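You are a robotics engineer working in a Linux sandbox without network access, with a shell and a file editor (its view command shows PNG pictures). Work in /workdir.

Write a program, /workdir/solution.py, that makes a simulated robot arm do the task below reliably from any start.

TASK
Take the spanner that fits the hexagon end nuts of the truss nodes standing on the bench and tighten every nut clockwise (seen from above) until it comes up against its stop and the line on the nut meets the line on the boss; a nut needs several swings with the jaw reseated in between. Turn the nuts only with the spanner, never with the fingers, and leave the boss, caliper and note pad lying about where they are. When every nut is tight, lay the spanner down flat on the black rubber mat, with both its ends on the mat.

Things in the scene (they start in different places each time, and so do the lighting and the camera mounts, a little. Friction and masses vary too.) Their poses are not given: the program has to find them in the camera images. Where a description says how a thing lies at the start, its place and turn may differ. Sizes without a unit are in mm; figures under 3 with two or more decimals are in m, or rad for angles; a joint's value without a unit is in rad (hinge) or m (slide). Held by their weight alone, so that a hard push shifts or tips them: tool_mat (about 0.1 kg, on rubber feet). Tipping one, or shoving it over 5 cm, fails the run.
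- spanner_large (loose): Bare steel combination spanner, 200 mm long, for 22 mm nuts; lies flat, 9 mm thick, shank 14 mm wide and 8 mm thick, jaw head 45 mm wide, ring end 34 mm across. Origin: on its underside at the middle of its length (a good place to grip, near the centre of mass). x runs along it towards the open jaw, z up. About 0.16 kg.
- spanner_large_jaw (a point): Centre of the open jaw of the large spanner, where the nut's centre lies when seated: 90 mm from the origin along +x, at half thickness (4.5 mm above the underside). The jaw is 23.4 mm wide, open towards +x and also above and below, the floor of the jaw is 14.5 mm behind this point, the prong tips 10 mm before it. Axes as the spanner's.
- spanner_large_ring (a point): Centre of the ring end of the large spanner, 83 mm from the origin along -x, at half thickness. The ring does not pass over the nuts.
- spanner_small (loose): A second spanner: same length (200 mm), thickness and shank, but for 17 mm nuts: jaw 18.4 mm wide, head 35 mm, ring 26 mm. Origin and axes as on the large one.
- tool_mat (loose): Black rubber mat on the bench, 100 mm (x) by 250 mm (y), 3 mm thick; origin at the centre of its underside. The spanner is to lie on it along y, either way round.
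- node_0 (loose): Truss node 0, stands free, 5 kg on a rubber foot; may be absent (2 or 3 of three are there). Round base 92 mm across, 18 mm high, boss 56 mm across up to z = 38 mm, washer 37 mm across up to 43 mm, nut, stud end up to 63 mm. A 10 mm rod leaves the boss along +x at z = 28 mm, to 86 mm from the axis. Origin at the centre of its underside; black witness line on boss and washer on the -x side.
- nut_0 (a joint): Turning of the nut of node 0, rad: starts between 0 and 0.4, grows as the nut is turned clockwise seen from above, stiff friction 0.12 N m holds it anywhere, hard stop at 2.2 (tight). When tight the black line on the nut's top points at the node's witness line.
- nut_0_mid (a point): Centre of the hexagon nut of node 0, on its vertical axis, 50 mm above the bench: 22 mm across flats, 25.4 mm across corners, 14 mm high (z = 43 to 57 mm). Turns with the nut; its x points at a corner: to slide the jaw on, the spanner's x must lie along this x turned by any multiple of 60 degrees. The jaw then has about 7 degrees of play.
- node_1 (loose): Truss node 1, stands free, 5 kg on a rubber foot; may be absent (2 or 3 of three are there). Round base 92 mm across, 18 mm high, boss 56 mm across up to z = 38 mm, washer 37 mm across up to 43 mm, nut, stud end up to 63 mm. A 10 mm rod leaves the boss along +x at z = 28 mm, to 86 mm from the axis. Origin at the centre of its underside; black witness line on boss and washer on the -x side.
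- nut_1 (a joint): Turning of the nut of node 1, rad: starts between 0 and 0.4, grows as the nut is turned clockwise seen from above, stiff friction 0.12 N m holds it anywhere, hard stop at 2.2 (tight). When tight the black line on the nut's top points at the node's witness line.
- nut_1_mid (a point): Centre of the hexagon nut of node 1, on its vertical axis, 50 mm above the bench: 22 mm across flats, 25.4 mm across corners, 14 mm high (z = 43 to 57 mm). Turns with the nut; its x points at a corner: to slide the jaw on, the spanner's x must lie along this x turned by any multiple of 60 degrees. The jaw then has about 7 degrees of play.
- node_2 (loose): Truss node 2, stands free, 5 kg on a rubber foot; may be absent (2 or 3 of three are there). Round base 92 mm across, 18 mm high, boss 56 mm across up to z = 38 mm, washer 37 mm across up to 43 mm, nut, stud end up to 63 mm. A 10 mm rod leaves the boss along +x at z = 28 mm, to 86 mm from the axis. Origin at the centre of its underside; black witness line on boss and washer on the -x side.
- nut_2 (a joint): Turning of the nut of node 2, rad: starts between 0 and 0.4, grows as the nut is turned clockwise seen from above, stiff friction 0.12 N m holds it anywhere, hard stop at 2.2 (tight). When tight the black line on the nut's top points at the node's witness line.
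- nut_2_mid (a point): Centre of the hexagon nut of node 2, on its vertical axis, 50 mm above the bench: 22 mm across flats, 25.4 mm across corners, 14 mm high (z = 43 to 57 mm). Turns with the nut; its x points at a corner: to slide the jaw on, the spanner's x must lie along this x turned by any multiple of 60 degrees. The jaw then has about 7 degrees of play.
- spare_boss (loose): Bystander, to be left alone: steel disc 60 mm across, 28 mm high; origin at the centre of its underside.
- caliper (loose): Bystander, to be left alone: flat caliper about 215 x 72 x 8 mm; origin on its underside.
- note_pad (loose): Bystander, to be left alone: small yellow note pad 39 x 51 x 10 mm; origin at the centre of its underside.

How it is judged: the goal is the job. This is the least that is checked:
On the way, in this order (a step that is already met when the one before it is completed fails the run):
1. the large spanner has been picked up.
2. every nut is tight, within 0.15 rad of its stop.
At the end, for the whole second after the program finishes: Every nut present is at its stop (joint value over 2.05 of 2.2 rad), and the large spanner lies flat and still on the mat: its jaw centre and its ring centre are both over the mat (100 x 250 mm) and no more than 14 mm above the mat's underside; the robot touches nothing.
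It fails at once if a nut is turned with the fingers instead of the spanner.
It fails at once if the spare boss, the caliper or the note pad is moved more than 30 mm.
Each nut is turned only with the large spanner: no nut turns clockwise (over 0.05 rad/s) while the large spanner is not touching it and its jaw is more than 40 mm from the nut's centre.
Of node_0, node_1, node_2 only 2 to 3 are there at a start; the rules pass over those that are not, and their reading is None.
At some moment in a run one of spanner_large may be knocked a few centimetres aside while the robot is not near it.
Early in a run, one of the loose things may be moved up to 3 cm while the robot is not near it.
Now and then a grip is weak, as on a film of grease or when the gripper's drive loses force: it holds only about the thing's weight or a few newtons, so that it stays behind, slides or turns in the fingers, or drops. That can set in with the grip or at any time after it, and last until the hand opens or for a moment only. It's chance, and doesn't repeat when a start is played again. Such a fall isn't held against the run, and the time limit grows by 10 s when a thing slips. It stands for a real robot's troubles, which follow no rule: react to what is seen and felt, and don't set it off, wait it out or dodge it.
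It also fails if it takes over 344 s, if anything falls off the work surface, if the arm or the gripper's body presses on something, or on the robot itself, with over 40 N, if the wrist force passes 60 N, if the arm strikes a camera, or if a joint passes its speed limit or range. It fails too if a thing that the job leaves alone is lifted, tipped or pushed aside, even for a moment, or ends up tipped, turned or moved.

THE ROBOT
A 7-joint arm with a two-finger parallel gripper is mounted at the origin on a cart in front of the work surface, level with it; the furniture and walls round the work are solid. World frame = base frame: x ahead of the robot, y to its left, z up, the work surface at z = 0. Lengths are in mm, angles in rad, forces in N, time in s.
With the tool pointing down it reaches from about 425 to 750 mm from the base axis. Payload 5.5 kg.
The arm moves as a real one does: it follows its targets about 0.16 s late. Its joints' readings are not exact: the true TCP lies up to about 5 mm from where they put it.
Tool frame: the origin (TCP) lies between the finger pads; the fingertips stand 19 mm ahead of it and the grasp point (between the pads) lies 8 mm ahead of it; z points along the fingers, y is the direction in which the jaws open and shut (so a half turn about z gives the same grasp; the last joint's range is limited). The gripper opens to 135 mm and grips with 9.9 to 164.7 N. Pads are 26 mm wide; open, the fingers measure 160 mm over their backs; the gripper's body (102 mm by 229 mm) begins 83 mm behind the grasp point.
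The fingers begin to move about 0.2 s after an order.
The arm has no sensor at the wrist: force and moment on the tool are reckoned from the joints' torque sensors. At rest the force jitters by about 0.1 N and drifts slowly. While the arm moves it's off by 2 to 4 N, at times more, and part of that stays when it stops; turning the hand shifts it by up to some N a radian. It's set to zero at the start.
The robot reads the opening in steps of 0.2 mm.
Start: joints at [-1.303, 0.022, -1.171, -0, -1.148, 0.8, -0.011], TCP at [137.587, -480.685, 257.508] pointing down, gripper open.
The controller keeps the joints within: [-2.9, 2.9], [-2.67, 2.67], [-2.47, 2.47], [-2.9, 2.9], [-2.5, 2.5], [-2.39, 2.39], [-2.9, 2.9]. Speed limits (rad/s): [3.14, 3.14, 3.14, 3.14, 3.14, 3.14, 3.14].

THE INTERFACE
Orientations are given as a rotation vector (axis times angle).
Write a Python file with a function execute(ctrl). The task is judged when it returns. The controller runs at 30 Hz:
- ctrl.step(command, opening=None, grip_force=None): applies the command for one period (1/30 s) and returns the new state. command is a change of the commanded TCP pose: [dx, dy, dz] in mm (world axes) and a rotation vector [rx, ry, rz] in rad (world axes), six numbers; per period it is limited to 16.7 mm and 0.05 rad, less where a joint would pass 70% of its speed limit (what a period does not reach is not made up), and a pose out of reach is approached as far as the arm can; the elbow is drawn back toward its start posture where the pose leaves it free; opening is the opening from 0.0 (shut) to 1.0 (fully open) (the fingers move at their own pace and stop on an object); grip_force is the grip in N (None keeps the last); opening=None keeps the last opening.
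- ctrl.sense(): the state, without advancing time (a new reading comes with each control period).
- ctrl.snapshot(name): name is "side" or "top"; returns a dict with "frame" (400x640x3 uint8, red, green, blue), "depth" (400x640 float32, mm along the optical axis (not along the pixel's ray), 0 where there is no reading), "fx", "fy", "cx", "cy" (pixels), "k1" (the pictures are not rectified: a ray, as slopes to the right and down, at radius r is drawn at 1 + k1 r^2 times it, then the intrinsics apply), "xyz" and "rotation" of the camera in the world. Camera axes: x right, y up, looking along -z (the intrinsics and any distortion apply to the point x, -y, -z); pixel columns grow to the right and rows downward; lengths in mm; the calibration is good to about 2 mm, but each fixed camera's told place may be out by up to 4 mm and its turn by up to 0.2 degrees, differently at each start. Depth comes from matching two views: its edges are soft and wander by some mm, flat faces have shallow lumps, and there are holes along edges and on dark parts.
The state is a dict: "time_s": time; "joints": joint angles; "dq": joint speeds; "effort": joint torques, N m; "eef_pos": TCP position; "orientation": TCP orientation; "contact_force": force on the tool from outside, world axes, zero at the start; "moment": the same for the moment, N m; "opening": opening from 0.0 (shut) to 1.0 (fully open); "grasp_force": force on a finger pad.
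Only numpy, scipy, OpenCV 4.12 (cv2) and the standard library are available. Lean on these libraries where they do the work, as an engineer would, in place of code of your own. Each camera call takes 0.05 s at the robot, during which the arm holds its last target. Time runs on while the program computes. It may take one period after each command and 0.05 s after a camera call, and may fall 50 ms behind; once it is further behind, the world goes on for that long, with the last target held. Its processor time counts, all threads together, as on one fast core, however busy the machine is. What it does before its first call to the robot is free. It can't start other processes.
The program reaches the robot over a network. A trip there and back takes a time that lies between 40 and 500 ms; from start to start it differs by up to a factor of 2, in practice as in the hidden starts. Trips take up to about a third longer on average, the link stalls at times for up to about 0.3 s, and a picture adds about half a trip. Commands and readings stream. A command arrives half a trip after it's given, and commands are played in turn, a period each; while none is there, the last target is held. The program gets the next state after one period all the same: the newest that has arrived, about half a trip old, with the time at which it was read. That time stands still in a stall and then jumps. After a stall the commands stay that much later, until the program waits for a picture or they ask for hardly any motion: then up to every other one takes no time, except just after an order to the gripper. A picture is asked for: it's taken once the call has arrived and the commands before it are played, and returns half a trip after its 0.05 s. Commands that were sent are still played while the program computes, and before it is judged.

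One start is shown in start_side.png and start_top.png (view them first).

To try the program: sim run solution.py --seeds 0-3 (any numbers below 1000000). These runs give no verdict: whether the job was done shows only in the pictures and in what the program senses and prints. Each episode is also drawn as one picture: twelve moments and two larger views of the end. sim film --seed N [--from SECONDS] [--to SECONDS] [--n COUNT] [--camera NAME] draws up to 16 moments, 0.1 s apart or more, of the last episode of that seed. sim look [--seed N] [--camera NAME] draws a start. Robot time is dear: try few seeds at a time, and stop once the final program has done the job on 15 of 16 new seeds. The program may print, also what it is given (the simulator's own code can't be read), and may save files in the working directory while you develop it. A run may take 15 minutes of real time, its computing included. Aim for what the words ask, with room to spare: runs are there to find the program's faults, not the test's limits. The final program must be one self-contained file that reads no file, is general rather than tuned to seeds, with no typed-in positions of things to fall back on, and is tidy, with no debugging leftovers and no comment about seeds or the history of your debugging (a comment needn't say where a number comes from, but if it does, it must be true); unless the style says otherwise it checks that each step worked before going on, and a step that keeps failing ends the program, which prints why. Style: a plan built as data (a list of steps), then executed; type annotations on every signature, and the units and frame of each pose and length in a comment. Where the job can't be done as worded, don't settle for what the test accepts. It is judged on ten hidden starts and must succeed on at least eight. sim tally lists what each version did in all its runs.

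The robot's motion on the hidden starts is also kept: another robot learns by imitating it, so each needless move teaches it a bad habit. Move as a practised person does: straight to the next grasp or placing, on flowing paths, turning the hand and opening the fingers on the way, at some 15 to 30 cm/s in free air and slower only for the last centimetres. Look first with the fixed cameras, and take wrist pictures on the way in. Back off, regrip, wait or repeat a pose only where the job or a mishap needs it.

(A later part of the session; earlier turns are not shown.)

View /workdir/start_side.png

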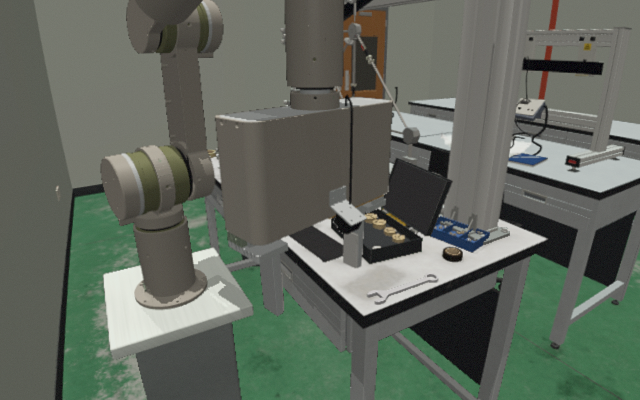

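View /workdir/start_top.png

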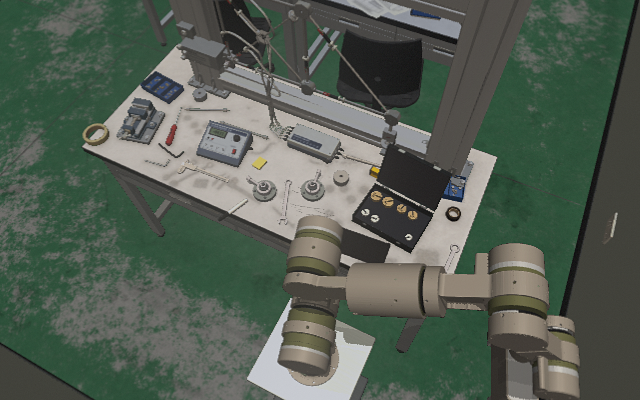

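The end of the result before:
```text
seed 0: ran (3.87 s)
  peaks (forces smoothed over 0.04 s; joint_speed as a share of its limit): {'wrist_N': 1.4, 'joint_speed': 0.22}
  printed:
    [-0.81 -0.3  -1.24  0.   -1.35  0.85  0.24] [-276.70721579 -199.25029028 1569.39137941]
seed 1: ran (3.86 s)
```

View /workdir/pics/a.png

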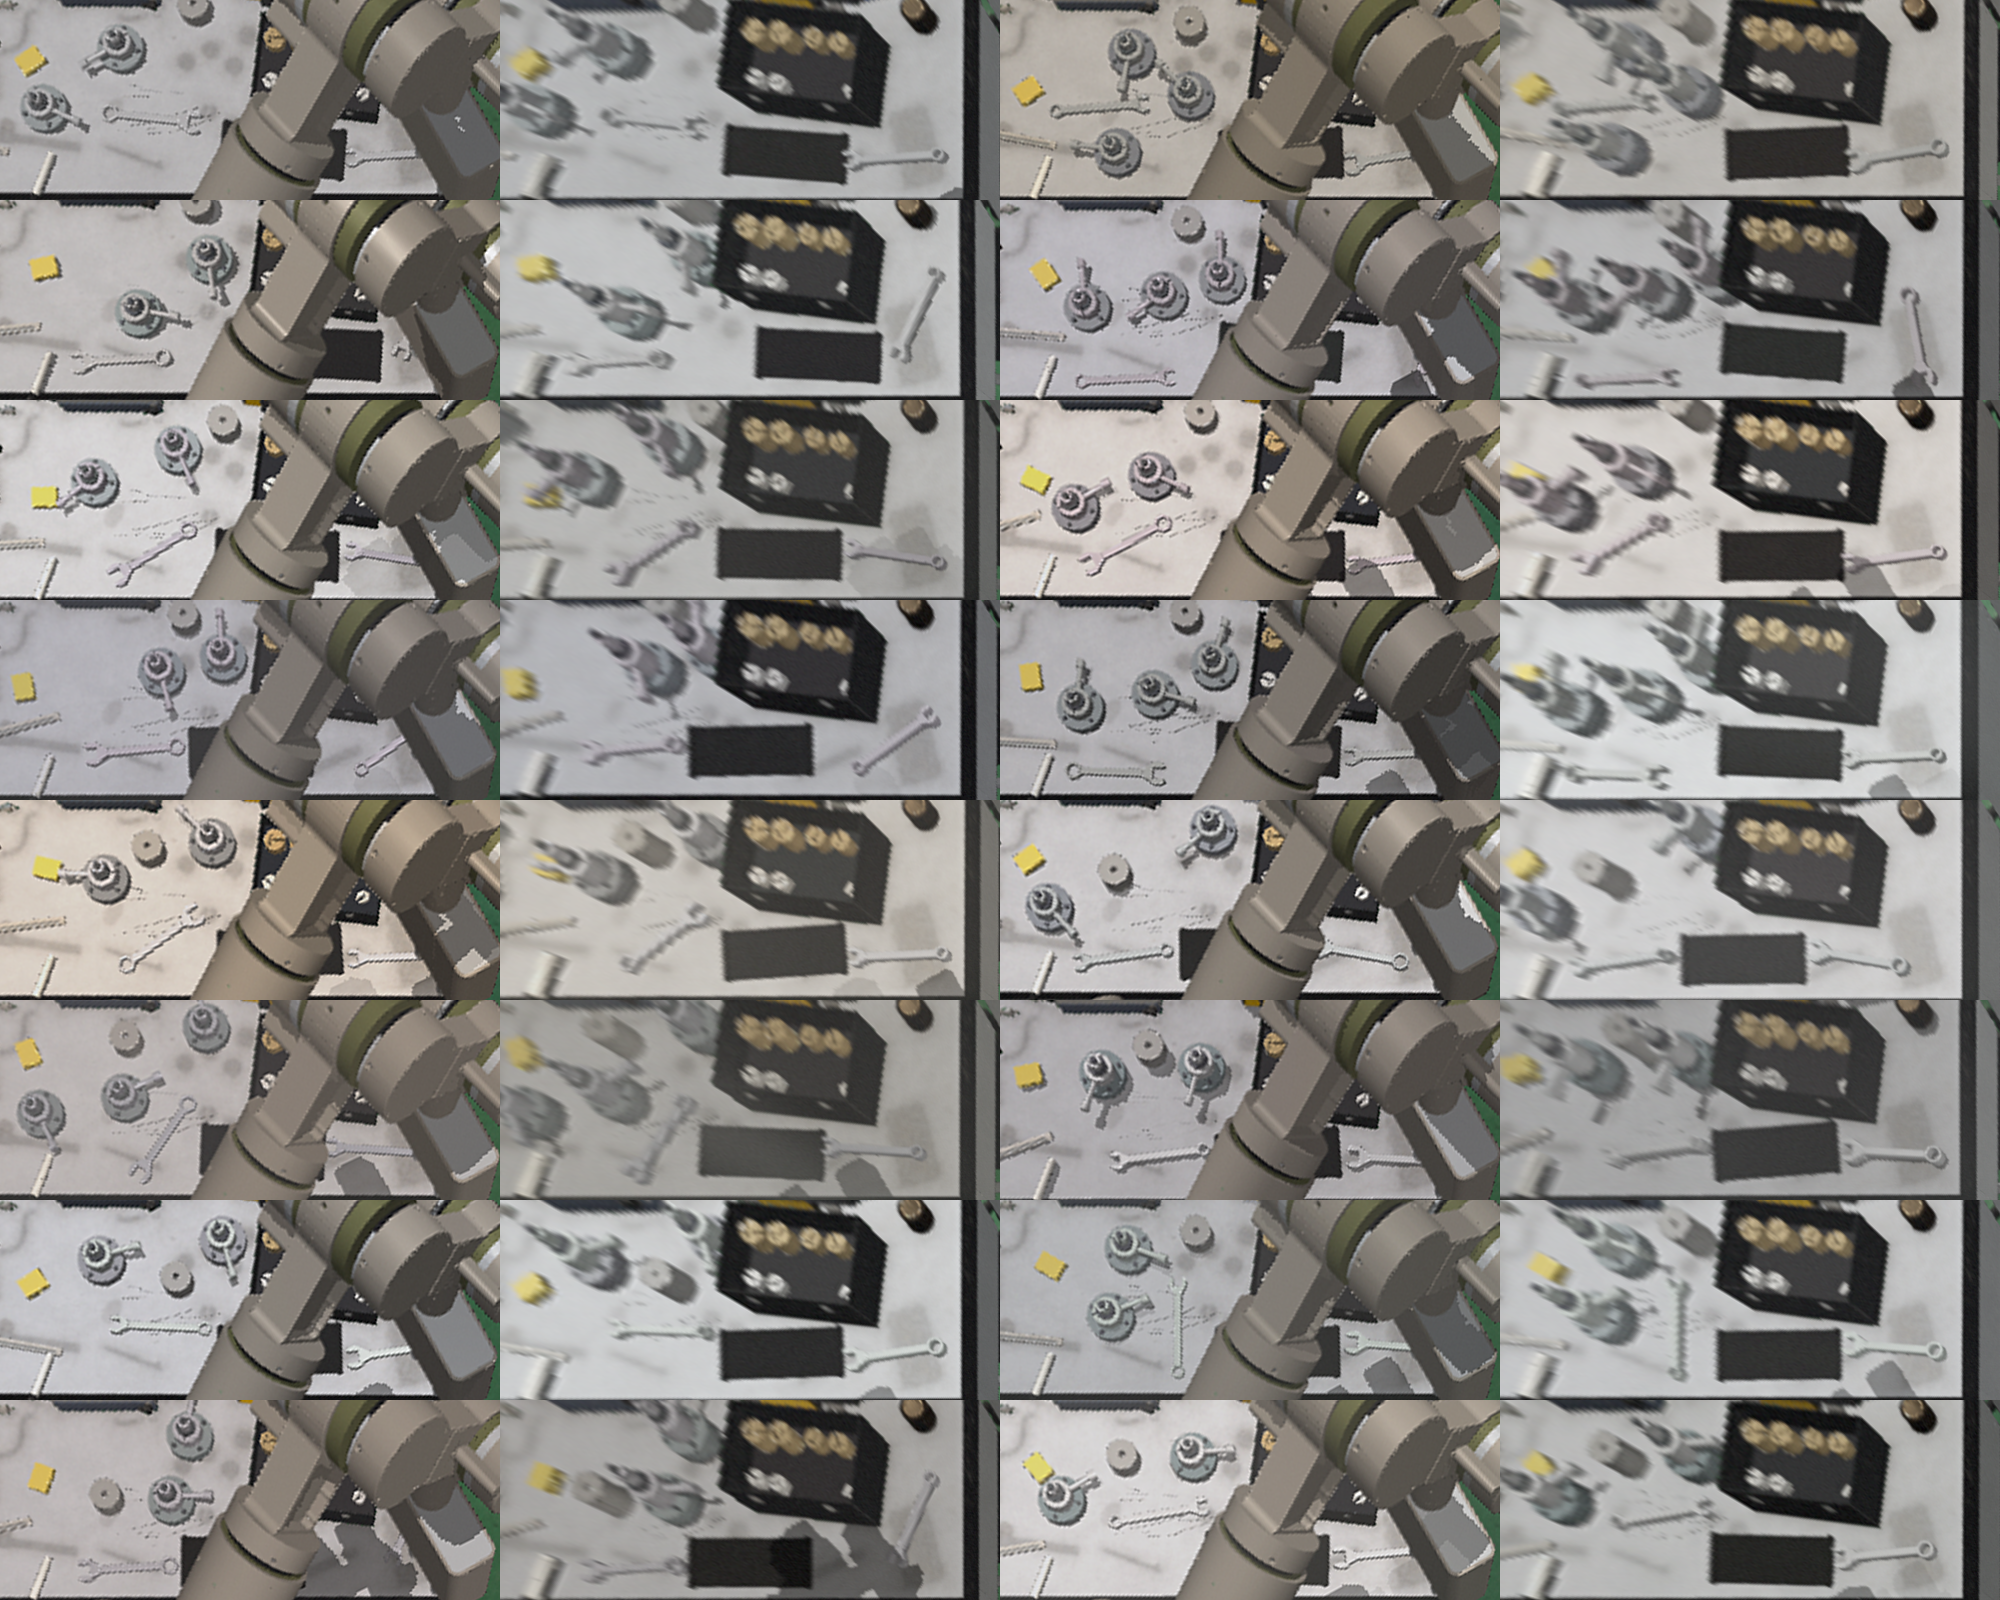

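```bash
cd /workdir; mkdir -p parts; cat > parts/a_head.py <<'E'
"""Tighten the nuts of the truss nodes with the large spanner, then lay it on the mat.

Lengths are in mm, angles in rad, forces in N and times in s. "World" is the robot's
base frame (x ahead, y left, z up, bench at z = 0); headings run anticlockwise from world x.
"""
from __future__ import annotations

from collections.abc import Callable, Iterable
from dataclasses import dataclass, field, replace
from typing import Any

import cv2
import numpy as np
from scipy import ndimage
from scipy.spatial.transform import Rotation

Array = np.ndarray
cv2.setNumThreads(1)


class StepFailed(Exception):
    """A step did not do what it should; the message says why."""


def unit(heading: float) -> Array:
    """Horizontal unit vector along a heading (rad)."""
    return np.array([np.cos(heading), np.sin(heading)])


def turned(points: Array, angle: float) -> Array:
    """Plane points (..., 2) turned anticlockwise about the origin by an angle (rad)."""
    c, s = np.cos(angle), np.sin(angle)
    return np.asarray(points, float) @ np.array([[c, s], [-s, c]])


def wrap(angle: Any, period: float = 2 * np.pi) -> Any:
    """An angle (rad) brought into the range of plus or minus half a period."""
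    return (angle + period / 2) % period - period / 2


E
cat > parts/b_vision.py <<'E'
# ---------------------------------------------------------------- shapes

@dataclass(frozen=True)
class Prism:
    """An upright prism; outlines in mm in its object's frame, heights in mm above the object's underside."""
    outlines: tuple[Array, ...]  # the outer one first, then the holes
    bottom: float
    top: float
    paint: int  # prisms of the same paint look alike


def circle(radius: float, x: float = 0.0, y: float = 0.0) -> Array:
    """Outline (mm, object frame) of a circle about (x, y)."""
    return radius * unit(np.linspace(0, 2 * np.pi, 28, endpoint=False)).T + (x, y)


def box(x0: float, x1: float, half_width: float) -> Array:
    """Outline (mm, object frame) of a rectangle along x."""
    return np.array([(x0, -half_width), (x1, -half_width), (x1, half_width), (x0, half_width)], float)


def spanner_shape(jaw: float, head: float, ring: float) -> tuple[Prism, ...]:
    """A spanner in its own frame, from the widths (mm) of its jaw, head and ring."""
    j, h, r = jaw / 2, head / 2, ring / 2
    floor = 90 - 0.62 * jaw
    arc = r * unit(np.linspace(np.pi, np.arcsin(7 / r), 10)).T + (r - 100, 0)
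    half = np.vstack([arc, [(floor - 0.95 * h, 7), (floor + 1, 0.93 * h), (floor + 8, h), (92, 0.95 * h),
                            (100, j + 0.4 * (h - j)), (100, j), (floor + 3, j), (floor, 0.5 * j)]])
    return (Prism((np.vstack([half, half[::-1] * (1, -1)]), circle(0.64 * r, r - 100)), 0, 9, 0),)


LARGE = spanner_shape(23.4, 45, 34)
SMALL = spanner_shape(18.4, 35, 26)
BASE = Prism((circle(46),), 0, 18, 0)
TOWER = (Prism((circle(28),), 18, 38, 1), Prism((circle(18.5),), 38, 43, 2),
         Prism((circle(12),), 43, 57, 3), Prism((circle(6),), 57, 63, 4))
BOLTS = tuple(Prism((circle(4, *(37 * unit(np.pi / 4 + k * np.pi / 2))),), 18, 19, 5) for k in range(4))
ROD = (Prism((box(28, 72, 4.5),), 25, 31, 6), Prism((box(72, 86, 6.5),), 24, 33, 6))
NODE_BODY = (BASE, *TOWER)
NODE = (BASE, *BOLTS, *ROD, *TOWER)


# ---------------------------------------------------------------- vision

@dataclass(frozen=True)
class Pose:
    """Something lying level: origin (mm, world x and y), heading of its x axis (rad), underside height (mm)."""
    xy: Array
    heading: float
    z: float = 0.0
    score: float = 0.0  # share of the picture's detail there that the shape explains


class View:
    """One camera picture, with the world points of its pixels."""

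    def __init__(self, shot: dict[str, Any]) -> None:
        self.shot = shot
        self.eye = np.asarray(shot["xyz"], float)  # mm, world
        self.axes = Rotation.from_rotvec(shot["rotation"]).as_matrix()
        self.grey = cv2.cvtColor(shot["frame"], cv2.COLOR_RGB2GRAY).astype(np.float32)
        depth = shot["depth"]
        rows, cols = np.indices(depth.shape, dtype=np.float32)
        drawn = np.stack([(cols - shot["cx"]) / shot["fx"], (shot["cy"] - rows) / shot["fy"]], -1)
        slope = drawn
        for _ in range(3):
            slope = drawn / (1 + shot["k1"] * (slope ** 2).sum(-1, keepdims=True))
        rays = np.dstack([slope, -np.ones_like(depth)]) @ self.axes.T
        # The depth is off by a share that is found from the bench, which lies at z = 0.
        raw = self.eye + rays * depth[..., None]
        bench = (depth > 0) & on_bench(raw[..., :2]) & (np.abs(raw[..., 2]) < 30) & (self.grey > 90)
        scale = self.eye[2] / (self.eye[2] - np.median(raw[bench, 2])) if bench.any() else 1.0
        self.points = self.eye + rays * (scale * depth[..., None])  # mm, world
        self.has_depth = depth > 0
        self.white = float(np.percentile(self.grey[bench], 70)) if bench.any() else 255.0
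        nearest = ndimage.distance_transform_edt(~self.has_depth, return_distances=False, return_indices=True)
        self.height = self.points[..., 2][tuple(nearest)].astype(np.float32)  # mm, holes filled

    def pixels(self, points: Array) -> Array:
        """Picture coordinates (column, row) of world points (mm)."""
        local = (points - self.eye) @ self.axes
        slope = local[..., :2] / -local[..., 2:] * (1, -1)
        slope *= 1 + self.shot["k1"] * (slope ** 2).sum(-1, keepdims=True)
        return (slope * (self.shot["fx"], self.shot["fy"]) + (self.shot["cx"], self.shot["cy"])).astype(np.float32)

    def rectify(self, image: Array, pose: Pose, z: float, half: tuple[int, int]) -> Array:
        """The image laid on the level plane at height z (mm): cells of CELL mm, columns along the pose's x."""
        cells = np.stack(np.meshgrid(np.arange(-half[0], half[0] + 1), np.arange(-half[1], half[1] + 1)), -1)
        xy = pose.xy + turned(CELL * cells, pose.heading)
        where = self.pixels(np.dstack([xy, np.full(xy.shape[:2], z)]))
        return cv2.remap(image, where, None, cv2.INTER_LINEAR)

    def detail(self, ceiling: float) -> Array:
        """Fine relative contrast, blank on black things and on things higher than the ceiling (mm)."""
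        usable = (self.grey > 0.27 * self.white) & (self.height < ceiling)
        weight = cv2.erode(usable.astype(np.float32), np.ones((3, 3), np.uint8))
        log = np.log(self.grey + 5)
        mean = cv2.GaussianBlur(log * weight, (0, 0), COARSE) / (cv2.GaussianBlur(weight, (0, 0), COARSE) + 1e-6)
        return 0.3 * np.tanh((log - mean) / 0.3) * weight


CELL = 1.5  # mm, cell size of rectified pictures
FINE, COARSE = 0.6, 2.5  # px, blur of the camera and blur that is taken off as background
WORK_AREA = np.array([(330.0, -400.0), (770.0, 640.0)])  # mm, world corners of the bench part within reach


def on_bench(xy: Array) -> Array:
    """Which world points (mm) lie in the work area."""
    return ((xy > WORK_AREA[0]) & (xy < WORK_AREA[1])).all(-1)


def templates(view: View, shape: tuple[Prism, ...], pose: Pose, z: float, half: tuple[int, int]) -> Array:
    """The detail that each kind of face of a shape would add to `View.rectify`: (faces, rows, columns)."""
    eye = turned(view.eye[:2] - pose.xy, -pose.heading)  # mm, object frame
    sub = 3
    labels = np.zeros(((2 * half[1] + 1) * sub, (2 * half[0] + 1) * sub), np.uint8)

    def drawn(outline: Array, height: float) -> Array:
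        seen = eye + (outline - eye) * (view.eye[2] - z) / (view.eye[2] - pose.z - height)
        return np.round(16 * ((seen / CELL + half) * sub + (sub - 1) / 2)).astype(np.int32)

    for prism in shape:
        for outline in prism.outlines:
            low, high = drawn(outline, prism.bottom), drawn(outline, prism.top)
            for quad in np.stack([low, np.roll(low, 1, 0), np.roll(high, 1, 0), high], 1):
                cv2.fillConvexPoly(labels, quad, 2 * prism.paint + 1, shift=4)
        cv2.fillPoly(labels, [drawn(o, prism.top) for o in prism.outlines], 2 * prism.paint + 2, shift=4)
    faces = [2 * paint + k for paint in sorted({prism.paint for prism in shape}) for k in (1, 2)]
    size = (2 * half[0] + 1, 2 * half[1] + 1)
    cover = np.array([cv2.resize((labels == f).astype(np.float32), size, interpolation=cv2.INTER_AREA) for f in faces])

    steps = pose.xy + turned(CELL * np.array([(0, 0), (1, 0), (0, 1)]), pose.heading)
    corner = view.pixels(np.c_[steps, np.full(3, z)])
    offsets = np.stack(np.meshgrid(*[np.arange(-20, 21)] * 2), -1) @ (corner[1:] - corner[0])
    fine, coarse = (np.exp(-0.5 * (offsets ** 2).sum(-1) / s ** 2) for s in (FINE, COARSE))
    kernel = (fine / fine.sum() - coarse / coarse.sum()).astype(np.float32)
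    return np.array([cv2.filter2D(c, -1, kernel, borderType=cv2.BORDER_CONSTANT) for c in cover])


def summit(values: Array) -> float:
    """Place of the top of a parabola through three neighbouring values, from the middle one."""
    bend = values[0] - 2 * values[1] + values[2] if len(values) == 3 else 0.0
    return float(np.clip((values[0] - values[2]) / (2 * bend), -1, 1)) if bend < 0 else 0.0


def slide(view: View, detail: Array, shape: tuple[Prism, ...], pose: Pose, reach: tuple[float, float]) -> Pose:
    """The best match of a shape within reach (mm, along and across) of a pose, at that pose's heading."""
    top = max(prism.top for prism in shape)
    z = pose.z + top / 2
    lean = np.abs(turned(view.eye[:2] - pose.xy, -pose.heading)) / (view.eye[2] - z) * top / 2
    extent = np.abs(np.vstack([prism.outlines[0] for prism in shape])).max(0) + lean + 10
    half = tuple(int(n) for n in extent / CELL)
    margin = tuple(int(np.ceil(r / CELL)) for r in reach)
    faces = templates(view, shape, pose, z, half)
    near = cv2.dilate((np.abs(faces).max(0) > 0.12).astype(np.float32), np.ones((5, 5), np.uint8))
    flat = (faces * near).reshape(len(faces), -1)
    power, mix = np.linalg.eigh(flat @ flat.T)
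    basis = ((mix / np.sqrt(power + 0.5)).T @ flat).reshape(faces.shape).astype(np.float32)
    picture = view.rectify(detail, pose, z, (half[0] + margin[0], half[1] + margin[1]))
    explained = sum(cv2.matchTemplate(picture, b, cv2.TM_CCORR) ** 2 for b in basis)
    score = explained / (cv2.matchTemplate(picture ** 2, near, cv2.TM_CCORR) + 0.02 ** 2 * near.sum())
    side_darker = cv2.matchTemplate(picture, faces[0] * near, cv2.TM_CCORR) < 0
    row, col = np.unravel_index(np.argmax(score * side_darker), score.shape)
    shift = (col + summit(score[row, col - 1:col + 2]) - margin[0], row + summit(score[row - 1:row + 2, col]) - margin[1])
    return replace(pose, xy=pose.xy + turned(CELL * np.array(shift), pose.heading),
                   score=float(score[row, col] * side_darker[row, col]))


def fit(view: View, detail: Array, shape: tuple[Prism, ...], pose: Pose, reach: tuple[float, float],
        step: float, count: int) -> Pose:
    """As `slide`, but also trying `count` headings, `step` rad apart, to either side."""
    tries = [slide(view, detail, shape, replace(pose, heading=pose.heading + k * step), reach)
             for k in range(-count, count + 1)]
    scores = np.array([t.score for t in tries])
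    best = int(np.argmax(scores))
    return replace(tries[best], heading=tries[best].heading + step * summit(scores[best - 1:best + 2]))


def height_map(view: View, cell: float) -> Array:
    """Highest point seen (mm) in each cell (mm) of the work area, indexed [x, y]; NaN where none is seen."""
    points = view.points[view.has_depth & on_bench(view.points[..., :2])]
    heights = np.full(np.ceil((WORK_AREA[1] - WORK_AREA[0]) / cell).astype(int), np.nan)
    np.fmax.at(heights, tuple(((points[:, :2] - WORK_AREA[0]) // cell).astype(int).T), points[:, 2])
    return heights


def find_nodes(top: View) -> list[Pose]:
    """The truss nodes, headed along their rods: towers in the depth picture that also look like a node."""
    smooth = cv2.GaussianBlur(np.clip(top.height, -10, 90), (0, 0), 2)
    peaks = (smooth == ndimage.maximum_filter(smooth, 15)) & (smooth > 32) & (smooth < 75)
    peaks &= on_bench(top.points[..., :2]) & (ndimage.percentile_filter(smooth[::4, ::4], 40, 9) < 14).repeat(4, 0).repeat(4, 1)
    detail = top.detail(100)
    nodes: list[Pose] = []
    for row, col in np.argwhere(ndimage.binary_dilation(peaks) & top.has_depth):
        xy = top.points[row, col, :2]
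        if not peaks[row, col]:
            continue
        body = slide(top, detail, NODE_BODY, Pose(xy, 0.0), (18, 18))
        if body.score < 0.3 or any(np.linalg.norm(body.xy - n.xy) < 60 for n in nodes):
            continue
        headings = np.linspace(-np.pi, np.pi, 72, endpoint=False)
        rods = body.xy + np.linspace(55, 80, 8)[:, None, None] * unit(headings).T
        raised = cv2.remap(np.where(top.height < 45, top.height, 0), top.pixels(np.insert(rods, 2, 30, -1)), None, cv2.INTER_LINEAR)
        profile = ndimage.gaussian_filter1d(raised.mean(0), 1, mode="wrap")
        crests = np.flatnonzero(profile == ndimage.maximum_filter1d(profile, 7, mode="wrap"))
        guesses = headings[crests[np.argsort(-profile[crests])[:3]]]
        rough = max((fit(top, detail, NODE, replace(body, heading=g), (3, 3), 0.09, 1) for g in guesses), key=lambda p: p.score)
        nodes.append(fit(top, detail, NODE, rough, (3, 3), 0.04, 1))
    return nodes


def find_mat(views: Iterable[View]) -> Pose | None:
    """The mat, headed along its long side: a flat black rectangle of its size."""
    centre = Pose(WORK_AREA.mean(0), 0.0)
    half = ((WORK_AREA[1] - WORK_AREA[0]) / 2 / CELL).astype(int)
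    found = []
    for view in views:
        black = (view.grey < 0.4 * view.white) & (view.height < 14)
        mask = (view.rectify(black.astype(np.float32), centre, 3, tuple(half)) > 0.5).astype(np.uint8)
        mask = cv2.morphologyEx(mask, cv2.MORPH_CLOSE, np.ones((3, 3), np.uint8))
        mask = cv2.morphologyEx(mask, cv2.MORPH_OPEN, np.ones((31, 31), np.uint8))
        for contour in cv2.findContours(mask, cv2.RETR_EXTERNAL, cv2.CHAIN_APPROX_SIMPLE)[0]:
            middle, sides, degrees = cv2.minAreaRect(contour)
            misfit = np.abs(np.sort(sides) * CELL - (100, 250)).max()
            if misfit < 25:
                heading = np.radians(degrees) + (np.pi / 2 if sides[1] > sides[0] else 0)
                found.append(Pose(centre.xy + CELL * (np.array(middle) - half), heading, score=-misfit))
    return max(found, key=lambda p: p.score, default=None)


def find_bars(view: View, detail: Array, count: int) -> list[Pose]:
    """Long straight streaks on the bench, the strongest first: places where a spanner may lie."""
    centre = Pose(WORK_AREA.mean(0), 0.0)
    half = ((WORK_AREA[1] - WORK_AREA[0]) / 2 / CELL).astype(int)
    plan = view.rectify(np.clip(detail, -0.12, 0.12), centre, 5, tuple(half))[::2, ::2]
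    size = int(np.hypot(*plan.shape))
    best, best_heading = np.zeros_like(plan), np.zeros_like(plan)
    for degrees in range(0, 180, 3):
        turn = cv2.getRotationMatrix2D(tuple(half / 2), degrees, 1)
        turn[:, 2] += size / 2 - half / 2
        along = cv2.blur(cv2.warpAffine(plan, turn, (size, size)), (41, 1))
        energy = cv2.blur(along ** 2, (1, 7))
        energy = cv2.warpAffine(energy, turn, plan.shape[::-1], flags=cv2.WARP_INVERSE_MAP)
        best_heading[energy > best] = np.radians(degrees)
        best = np.maximum(best, energy)
    peaks = np.argwhere((best == ndimage.maximum_filter(best, 15)) & (best > 1e-4))
    peaks = peaks[np.argsort(-best[tuple(peaks.T)])[:count]]
    return [Pose(centre.xy + CELL * (2 * p[::-1] - half), float(best_heading[tuple(p)])) for p in peaks]
E
cat > tv.py <<'E'
import pickle,glob,time,sys
exec(open('parts/a_head.py').read()+open('parts/b_vision.py').read())
from ortho import ortho
def draw(im,shape,p,col,s=1.25):
    for pr in shape:
        for o in pr.outlines:
            w=p.xy+turned(o,p.heading); cv2.polylines(im,[(np.c_[(640-w[:,1])/s,(770-w[:,0])/s]*16).astype('i4')],True,col,1,cv2.LINE_AA,4)
if __name__=='__main__':
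  for f in sorted(glob.glob('d3/s*')):
    d=pickle.load(open(f,'rb')); t0=time.process_time()
    top,side=View(d['look'][0]),View(d['look'][1]); t1=time.process_time()
    nodes=find_nodes(top); t2=time.process_time(); mat=find_mat([side,top]); t3=time.process_time()
    print(f,'t %.2f %.2f %.2f'%(t1-t0,t2-t1,t3-t2),'mat',mat and (mat.xy.round(),round(mat.heading,2),round(mat.score)))
    ds=side.detail(100)
    for n in nodes:
        m=fit(side,ds,NODE,n,(15,15),0.06,2)
        print('   node',n.xy.round(1),'%.0f %.2f'%(np.degrees(n.heading),n.score),' side d',(m.xy-n.xy).round(1),'%.1f %.2f'%(np.degrees(m.heading-n.heading),m.score))
    for v in (top,side):
        t0=time.process_time(); de=v.detail(25); bars=find_bars(v,de,14); t1=time.process_time(); o=[]
        for i,b in enumerate(bars):
            r=[fit(v,de,sh,replace(b,heading=b.heading+fl),(50,12),0.03,1) for sh in (LARGE,SMALL) for fl in (0,np.pi)]
            p=max(r,key=lambda p:p.score)
            if p.score>.22:o.append((p.score,i,p.xy.round(),round(np.degrees(p.heading)),[round(q.score,2) for q in r]))
        print('   t %.2f %.2f'%(t1-t0,time.process_time()-t1))
        for x in sorted(o,key=lambda x:-x[0])[:4]: print('      ',*x[1:])
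E
OMP_NUM_THREADS=1 OPENBLAS_NUM_THREADS=1 python3 tv.py
```

```text
d3/s00.pkl t 0.11 0.71 0.04 mat (array([422.,  33.]), np.float64(1.5), -12)
   node [629.3 355.7] 120 0.70  side d [-10.4  -4.5] 2.0 0.73
   node [509.6 507.8] -115 0.74  side d [-8.3 -4.1] 0.4 0.62
   t 0.08 1.05
       7 [495. 299.] 264 [0.18, 0.54, 0.25, 0.25]
       4 [ 421. -188.] 94 [0.28, 0.37, 0.4, 0.26]
       12 [494. 299.] 265 [0.14, 0.39, 0.27, 0.23]
       1 [360. 521.] 159 [0.25, 0.23, 0.29, 0.26]
   t 0.08 1.09
       7 [ 413. -192.] 93 [0.41, 0.31, 0.78, 0.47]
       0 [724. 391.] 88 [0.4, 0.36, 0.47, 0.46]
       1 [693. 397.] 85 [0.32, 0.27, 0.38, 0.35]
       10 [346. 519.] 156 [0.29, 0.28, 0.32, 0.29]
d3/s01.pkl t 0.10 1.02 0.04 mat (array([426.,  29.]), np.float64(1.6), -15)
   node [619.6 334.2] 172 0.71  side d [  2.3 -13.3] -0.3 0.45
   node [535.1 217.1] -133 0.69  side d [  3.5 -11.6] 0.3 0.64
   node [422.5 363. ] 82 0.68  side d [  3.8 -11.6] 3.6 0.78
   t 0.09 0.98
       0 [773. 190.] 97 [0.27, 0.29, 0.37, 0.37]
       7 [ 417. -188.] 100 [0.34, 0.15, 0.2, 0.15]
       1 [512. 401.] 274 [0.13, 0.16, 0.15, 0.3]
       4 [431. 475.] 261 [0.12, 0.16, 0.18, 0.24]
   t 0.08 1.07
       9 [ 421. -196.] 99 [0.75, 0.41, 0.48, 0.41]
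       7 [517. 386.] 275 [0.3, 0.41, 0.38, 0.59]
       2 [730. 390.] 85 [0.35, 0.37, 0.48, 0.47]
       5 [633. 631.] 2 [0.29, 0.28, 0.32, 0.32]
d3/s02.pkl t 0.10 0.73 0.03 mat (array([420., -35.]), np.float64(1.53), -4)
   node [607.  177.1] -174 0.44  side d [-1.9 10.4] 2.0 0.53
   node [499.7 319.4] -102 0.57  side d [-3.6  5.3] 1.7 0.69
   t 0.08 0.95
       1 [410. 357.] 93 [0.61, 0.21, 0.28, 0.23]
       5 [356. 515.] 159 [0.24, 0.22, 0.28, 0.26]
       4 [354. 516.] 157 [0.23, 0.22, 0.27, 0.24]
       0 [761. 179.] 96 [0.15, 0.14, 0.22, 0.19]
   t 0.07 1.04
       2 [ 501. -236.] 156 [0.52, 0.46, 0.78, 0.64]
       10 [407. 363.] 93 [0.73, 0.28, 0.54, 0.31]
       12 [463. 631.] 97 [0.3, 0.25, 0.43, 0.36]
       0 [700. 403.] 89 [0.28, 0.29, 0.37, 0.34]
d3/s03.pkl t 0.08 1.06 0.03 mat (array([426.,  36.]), np.float64(1.49), -10)
   node [512.1 422.6] 4 0.63  side d [-0.9 -8.3] -1.0 0.69
   node [535.5 270.3] 127 0.64  side d [-1.  -4.9] 5.0 0.71
   node [567.4 154.3] -89 0.63  side d [-1.7 -4.9] -6.9 0.53
   t 0.08 0.97
       3 [371. 350.] 273 [0.14, 0.19, 0.19, 0.41]
       7 [360. 514.] 161 [0.25, 0.23, 0.27, 0.26]
       5 [360. 514.] 161 [0.25, 0.23, 0.27, 0.26]
       6 [360. 514.] 161 [0.25, 0.23, 0.27, 0.26]
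   t 0.07 0.99
       4 [370. 342.] 273 [0.18, 0.44, 0.28, 0.67]
       7 [ 457. -233.] 191 [0.3, 0.56, 0.33, 0.4]
       0 [724. 376.] 270 [0.36, 0.44, 0.4, 0.48]
       11 [372. 501.] 158 [0.36, 0.34, 0.36, 0.35]
d3/s04.pkl t 0.08 0.68 0.03 mat (array([423.,  42.]), np.float64(1.55), -9)
   node [561.5 408.5] 129 0.73  side d [ 1.6 -1. ] 0.4 0.75
   node [626.6 242.5] -157 0.75  side d [ 1.4 -1. ] 2.5 0.65
   t 0.08 0.93
       2 [426. 294.] 123 [0.6, 0.26, 0.3, 0.25]
       1 [425. 293.] 123 [0.57, 0.24, 0.31, 0.24]
       9 [ 415. -187.] 81 [0.28, 0.35, 0.39, 0.22]
       6 [706. 625.] 270 [0.27, 0.29, 0.29, 0.3]
   t 0.07 1.04
       9 [425. 289.] 123 [0.65, 0.43, 0.66, 0.53]
       1 [ 755. -157.] 101 [0.28, 0.28, 0.38, 0.32]
       5 [630. 634.] 0 [0.33, 0.3, 0.36, 0.34]
       3 [474.  76.] 88 [0.28, 0.23, 0.36, 0.31]
d3/s05.pkl t 0.08 0.71 0.03 mat (array([420.,  40.]), np.float64(1.57), -13)
   node [510.3 446.4] -60 0.59  side d [ 2.1 10.3] -0.1 0.80
   node [574.  294.6] -118 0.61  side d [3.8 9.7] 4.3 0.75
   t 0.08 0.92
       3 [444. 347.] 119 [0.57, 0.18, 0.3, 0.25]
       2 [444. 347.] 118 [0.54, 0.21, 0.31, 0.25]
       1 [444. 347.] 118 [0.53, 0.21, 0.31, 0.25]
       8 [357. 517.] 161 [0.23, 0.2, 0.24, 0.23]
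   t 0.08 1.02
       4 [442. 353.] 118 [0.73, 0.46, 0.72, 0.55]
       5 [ 415. -191.] 98 [0.34, 0.22, 0.67, 0.38]
       9 [406. 412.] 310 [0.18, 0.18, 0.22, 0.24]
d3/s06.pkl t 0.07 0.65 0.03 mat (array([429., 101.]), np.float64(1.59), -9)
   node [581.4 274.6] -165 0.76  side d [2.9 2.5] 0.0 0.80
   node [609.1 152. ] -86 0.77  side d [3.  2.9] -4.5 0.52
   t 0.07 0.90
       3 [430. 331.] 96 [0.58, 0.25, 0.31, 0.3]
       0 [701. 389.] 92 [0.22, 0.23, 0.31, 0.28]
       5 [478. 559.] 105 [0.19, 0.18, 0.27, 0.25]
       7 [710. 630.] 92 [0.23, 0.2, 0.26, 0.21]
   t 0.07 0.97
       3 [ 445. -190.] 306 [0.43, 0.48, 0.65, 0.8]
       9 [433. 333.] 95 [0.76, 0.36, 0.61, 0.44]
       10 [460. 576.] 110 [0.4, 0.39, 0.53, 0.48]
       11 [476. 576.] 106 [0.37, 0.37, 0.52, 0.47]
d3/s07.pkl t 0.08 1.06 0.03 mat (array([425.,  40.]), np.float64(1.53), -12)
   node [510.8 436. ] -6 0.58  side d [-6.4 -3.1] -0.9 0.74
   node [595.1 169.1] -18 0.54  side d [-8.7 -3.9] 0.1 0.53
   node [537.4 287.6] -111 0.54  side d [-6.5 -2. ] 3.3 0.69
   t 0.08 1.07
       1 [ 422. -187.] 92 [0.26, 0.33, 0.39, 0.24]
       0 [382. 368.] 267 [0.14, 0.28, 0.15, 0.17]
       5 [447. 567.] 85 [0.18, 0.12, 0.27, 0.2]
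   t 0.08 1.15
       6 [723. 384.] 269 [0.37, 0.38, 0.45, 0.5]
       1 [461.  54.] 89 [0.28, 0.27, 0.46, 0.44]
       0 [692. 358.] 272 [0.31, 0.31, 0.43, 0.46]
       3 [463.  56.] 87 [0.29, 0.24, 0.43, 0.43]
d3/s08.pkl t 0.09 0.71 0.03 mat (array([427.,  32.]), np.float64(1.63), -11)
   node [568.5 385.8] 89 0.60  side d [-0.1 -9.1] -1.0 0.78
   node [640. 174.] 46 0.72  side d [-0.3 -8.2] 0.0 0.39
   t 0.08 0.96
       0 [450. 280.] 306 [0.27, 0.6, 0.26, 0.32]
       5 [ 416. -193.] 92 [0.23, 0.29, 0.36, 0.2]
       2 [481. 549.] 96 [0.22, 0.17, 0.29, 0.23]
   t 0.08 1.07
       6 [725. 375.] 270 [0.41, 0.41, 0.49, 0.54]
       5 [ 548. -184.] 172 [0.36, 0.3, 0.52, 0.49]
       2 [328. 138.] 271 [0.29, 0.33, 0.43, 0.47]
       4 [368. -30.] 273 [0.2, 0.25, 0.39, 0.42]
d3/s09.pkl t 0.08 0.74 0.03 mat (array([412., 115.]), np.float64(1.59), -14)
   node [511.1 498.3] -137 0.58  side d [-12.4   0.7] 4.1 0.62
   node [664.4 172.1] 130 0.66  side d [-12.   -0.7] 2.9 0.47
   t 0.08 1.01
       0 [418. 354.] 98 [0.32, 0.33, 0.65, 0.41]
       1 [ 422. -118.] 79 [0.52, 0.32, 0.38, 0.47]
       2 [760. 180.] 96 [0.2, 0.2, 0.28, 0.27]
       3 [356. 524.] 161 [0.21, 0.18, 0.25, 0.23]
   t 0.08 1.06
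       8 [406. 357.] 98 [0.45, 0.24, 0.65, 0.39]
       4 [723. 392.] 270 [0.44, 0.38, 0.48, 0.51]
       1 [448.  86.] 270 [0.23, 0.28, 0.42, 0.43]
       2 [689. 348.] 272 [0.27, 0.29, 0.35, 0.38]
d3/s10.pkl t 0.08 1.08 0.03 mat None
   node [670.2 186.2] 10 0.75  side d [-3.2  1. ] -1.4 0.26
   node [499.1 515.5] -156 0.74  side d [-2.6  4.5] 1.3 0.60
   node [531.  348.2] -67 0.70  side d [-2.2  4.2] 2.8 0.76
   t 0.07 1.03
       0 [334. 462.] 88 [0.2, 0.19, 0.27, 0.26]
       2 [333. 408.] 272 [0.18, 0.15, 0.26, 0.27]
       1 [702. 352.] 90 [0.2, 0.19, 0.23, 0.23]
   t 0.08 1.09
       5 [473. -92.] 265 [0.22, 0.3, 0.39, 0.42]
       3 [328. 427.] 88 [0.27, 0.21, 0.41, 0.37]
       6 [ 580. -151.] 354 [0.24, 0.26, 0.32, 0.38]
       1 [326. 324.] 272 [0.22, 0.22, 0.36, 0.37]
d3/s11.pkl t 0.09 0.72 0.03 mat (array([429.,  50.]), np.float64(1.63), -8)
   node [577.9 391.6] 158 0.58  side d [6.9 5.6] 3.0 0.57
   node [591.4 195.1] 164 0.50  side d [11.7 11.6] 3.2 0.31
   t 0.08 1.03
       1 [418. 280.] 97 [0.44, 0.49, 0.7, 0.56]
       2 [418. 280.] 97 [0.44, 0.49, 0.69, 0.56]
       0 [760. 176.] 278 [0.44, 0.46, 0.54, 0.54]
       4 [ 411. -194.] 88 [0.45, 0.26, 0.34, 0.23]
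   t 0.08 1.11
       8 [ 546. -173.] 172 [0.34, 0.27, 0.51, 0.41]
       2 [326. 219.] 268 [0.25, 0.26, 0.41, 0.44]
       1 [326.  24.] 268 [0.22, 0.23, 0.39, 0.41]
       10 [328. -88.] 270 [0.17, 0.18, 0.34, 0.37]
d3/s12.pkl t 0.09 0.72 0.03 mat (array([425.,  38.]), np.float64(1.57), -12)
   node [605.5 395.3] -75 0.70  side d [-9.5 -1.2] -2.1 0.76
   node [644.6 152.3] -163 0.65  side d [-7.6  0.2] -6.9 0.46
   t 0.08 0.96
       0 [478. 279.] 87 [0.27, 0.3, 0.57, 0.37]
       6 [ 429. -191.] 98 [0.38, 0.17, 0.23, 0.15]
       11 [417. 344.] 69 [0.23, 0.22, 0.29, 0.28]
       1 [775. 189.] 95 [0.21, 0.22, 0.27, 0.27]
   t 0.08 1.10
       0 [ 423. -192.] 99 [0.81, 0.44, 0.49, 0.42]
       6 [469. 278.] 88 [0.47, 0.28, 0.8, 0.48]
       7 [348. 519.] 338 [0.34, 0.34, 0.35, 0.37]
       10 [712. 675.] 88 [0.28, 0.27, 0.35, 0.3]
d3/s13.pkl t 0.08 0.70 0.03 mat (array([422.,  44.]), np.float64(1.57), -10)
   node [626.8 341.1] -111 0.76  side d [-6.4 -1.2] 1.9 0.67
   node [493.  375.8] -70 0.75  side d [-5.1 -0. ] -0.7 0.80
   t 0.08 0.97
       10 [476. 245.] 0 [0.25, 0.27, 0.56, 0.33]
       4 [ 438. -190.] 86 [0.45, 0.19, 0.24, 0.16]
       3 [400. 506.] 159 [0.26, 0.27, 0.31, 0.28]
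       0 [705. 345.] 272 [0.19, 0.22, 0.28, 0.3]
   t 0.08 1.05
       2 [469. 243.] 0 [0.58, 0.49, 0.8, 0.7]
       6 [ 433. -190.] 86 [0.8, 0.34, 0.44, 0.34]
       0 [729. 388.] 85 [0.36, 0.33, 0.48, 0.43]
       13 [376. 514.] 335 [0.32, 0.33, 0.33, 0.35]
d3/s14.pkl t 0.09 0.73 0.03 mat (array([405., 100.]), np.float64(1.57), -6)
   node [654.3 218.8] -9 0.71  side d [ -2.5 -12. ] 2.1 0.56
   node [526.  255.9] -92 0.75  side d [ -0.5 -11.1] 1.7 0.66
   t 0.08 0.98
       0 [697. 402.] 92 [0.26, 0.25, 0.32, 0.32]
       5 [437. 525.] 83 [0.18, 0.26, 0.27, 0.24]
       12 [391. 342.] 94 [0.25, 0.1, 0.13, 0.09]
       3 [350. 528.] 159 [0.19, 0.2, 0.23, 0.23]
   t 0.08 1.14
       0 [720. 381.] 268 [0.36, 0.44, 0.4, 0.5]
       1 [689. 384.] 91 [0.32, 0.33, 0.42, 0.41]
       2 [ 762. -194.] 281 [0.3, 0.31, 0.35, 0.35]
       9 [372. 503.] 157 [0.34, 0.32, 0.35, 0.34]
d3/s15.pkl t 0.08 0.70 0.03 mat (array([411.,  58.]), np.float64(1.54), -8)
   node [526.3 473.8] -60 0.71  side d [-1.4 -9.5] -3.0 0.72
   node [612.1 211.6] -86 0.74  side d [-2.1 -8.2] -1.3 0.58
   t 0.08 1.05
       6 [502. 282.] 280 [0.28, 0.32, 0.36, 0.59]
       2 [ 424. -166.] 95 [0.45, 0.22, 0.3, 0.25]
       0 [698. 390.] 92 [0.26, 0.24, 0.32, 0.31]
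       1 [328. 495.] 270 [0.22, 0.23, 0.27, 0.28]
   t 0.08 1.10
       2 [499. 272.] 280 [0.4, 0.62, 0.49, 0.79]
       1 [ 421. -172.] 95 [0.79, 0.43, 0.5, 0.4]
       6 [422. 586.] 99 [0.29, 0.22, 0.37, 0.31]
       12 [715. 666.] 88 [0.28, 0.25, 0.35, 0.31]
```

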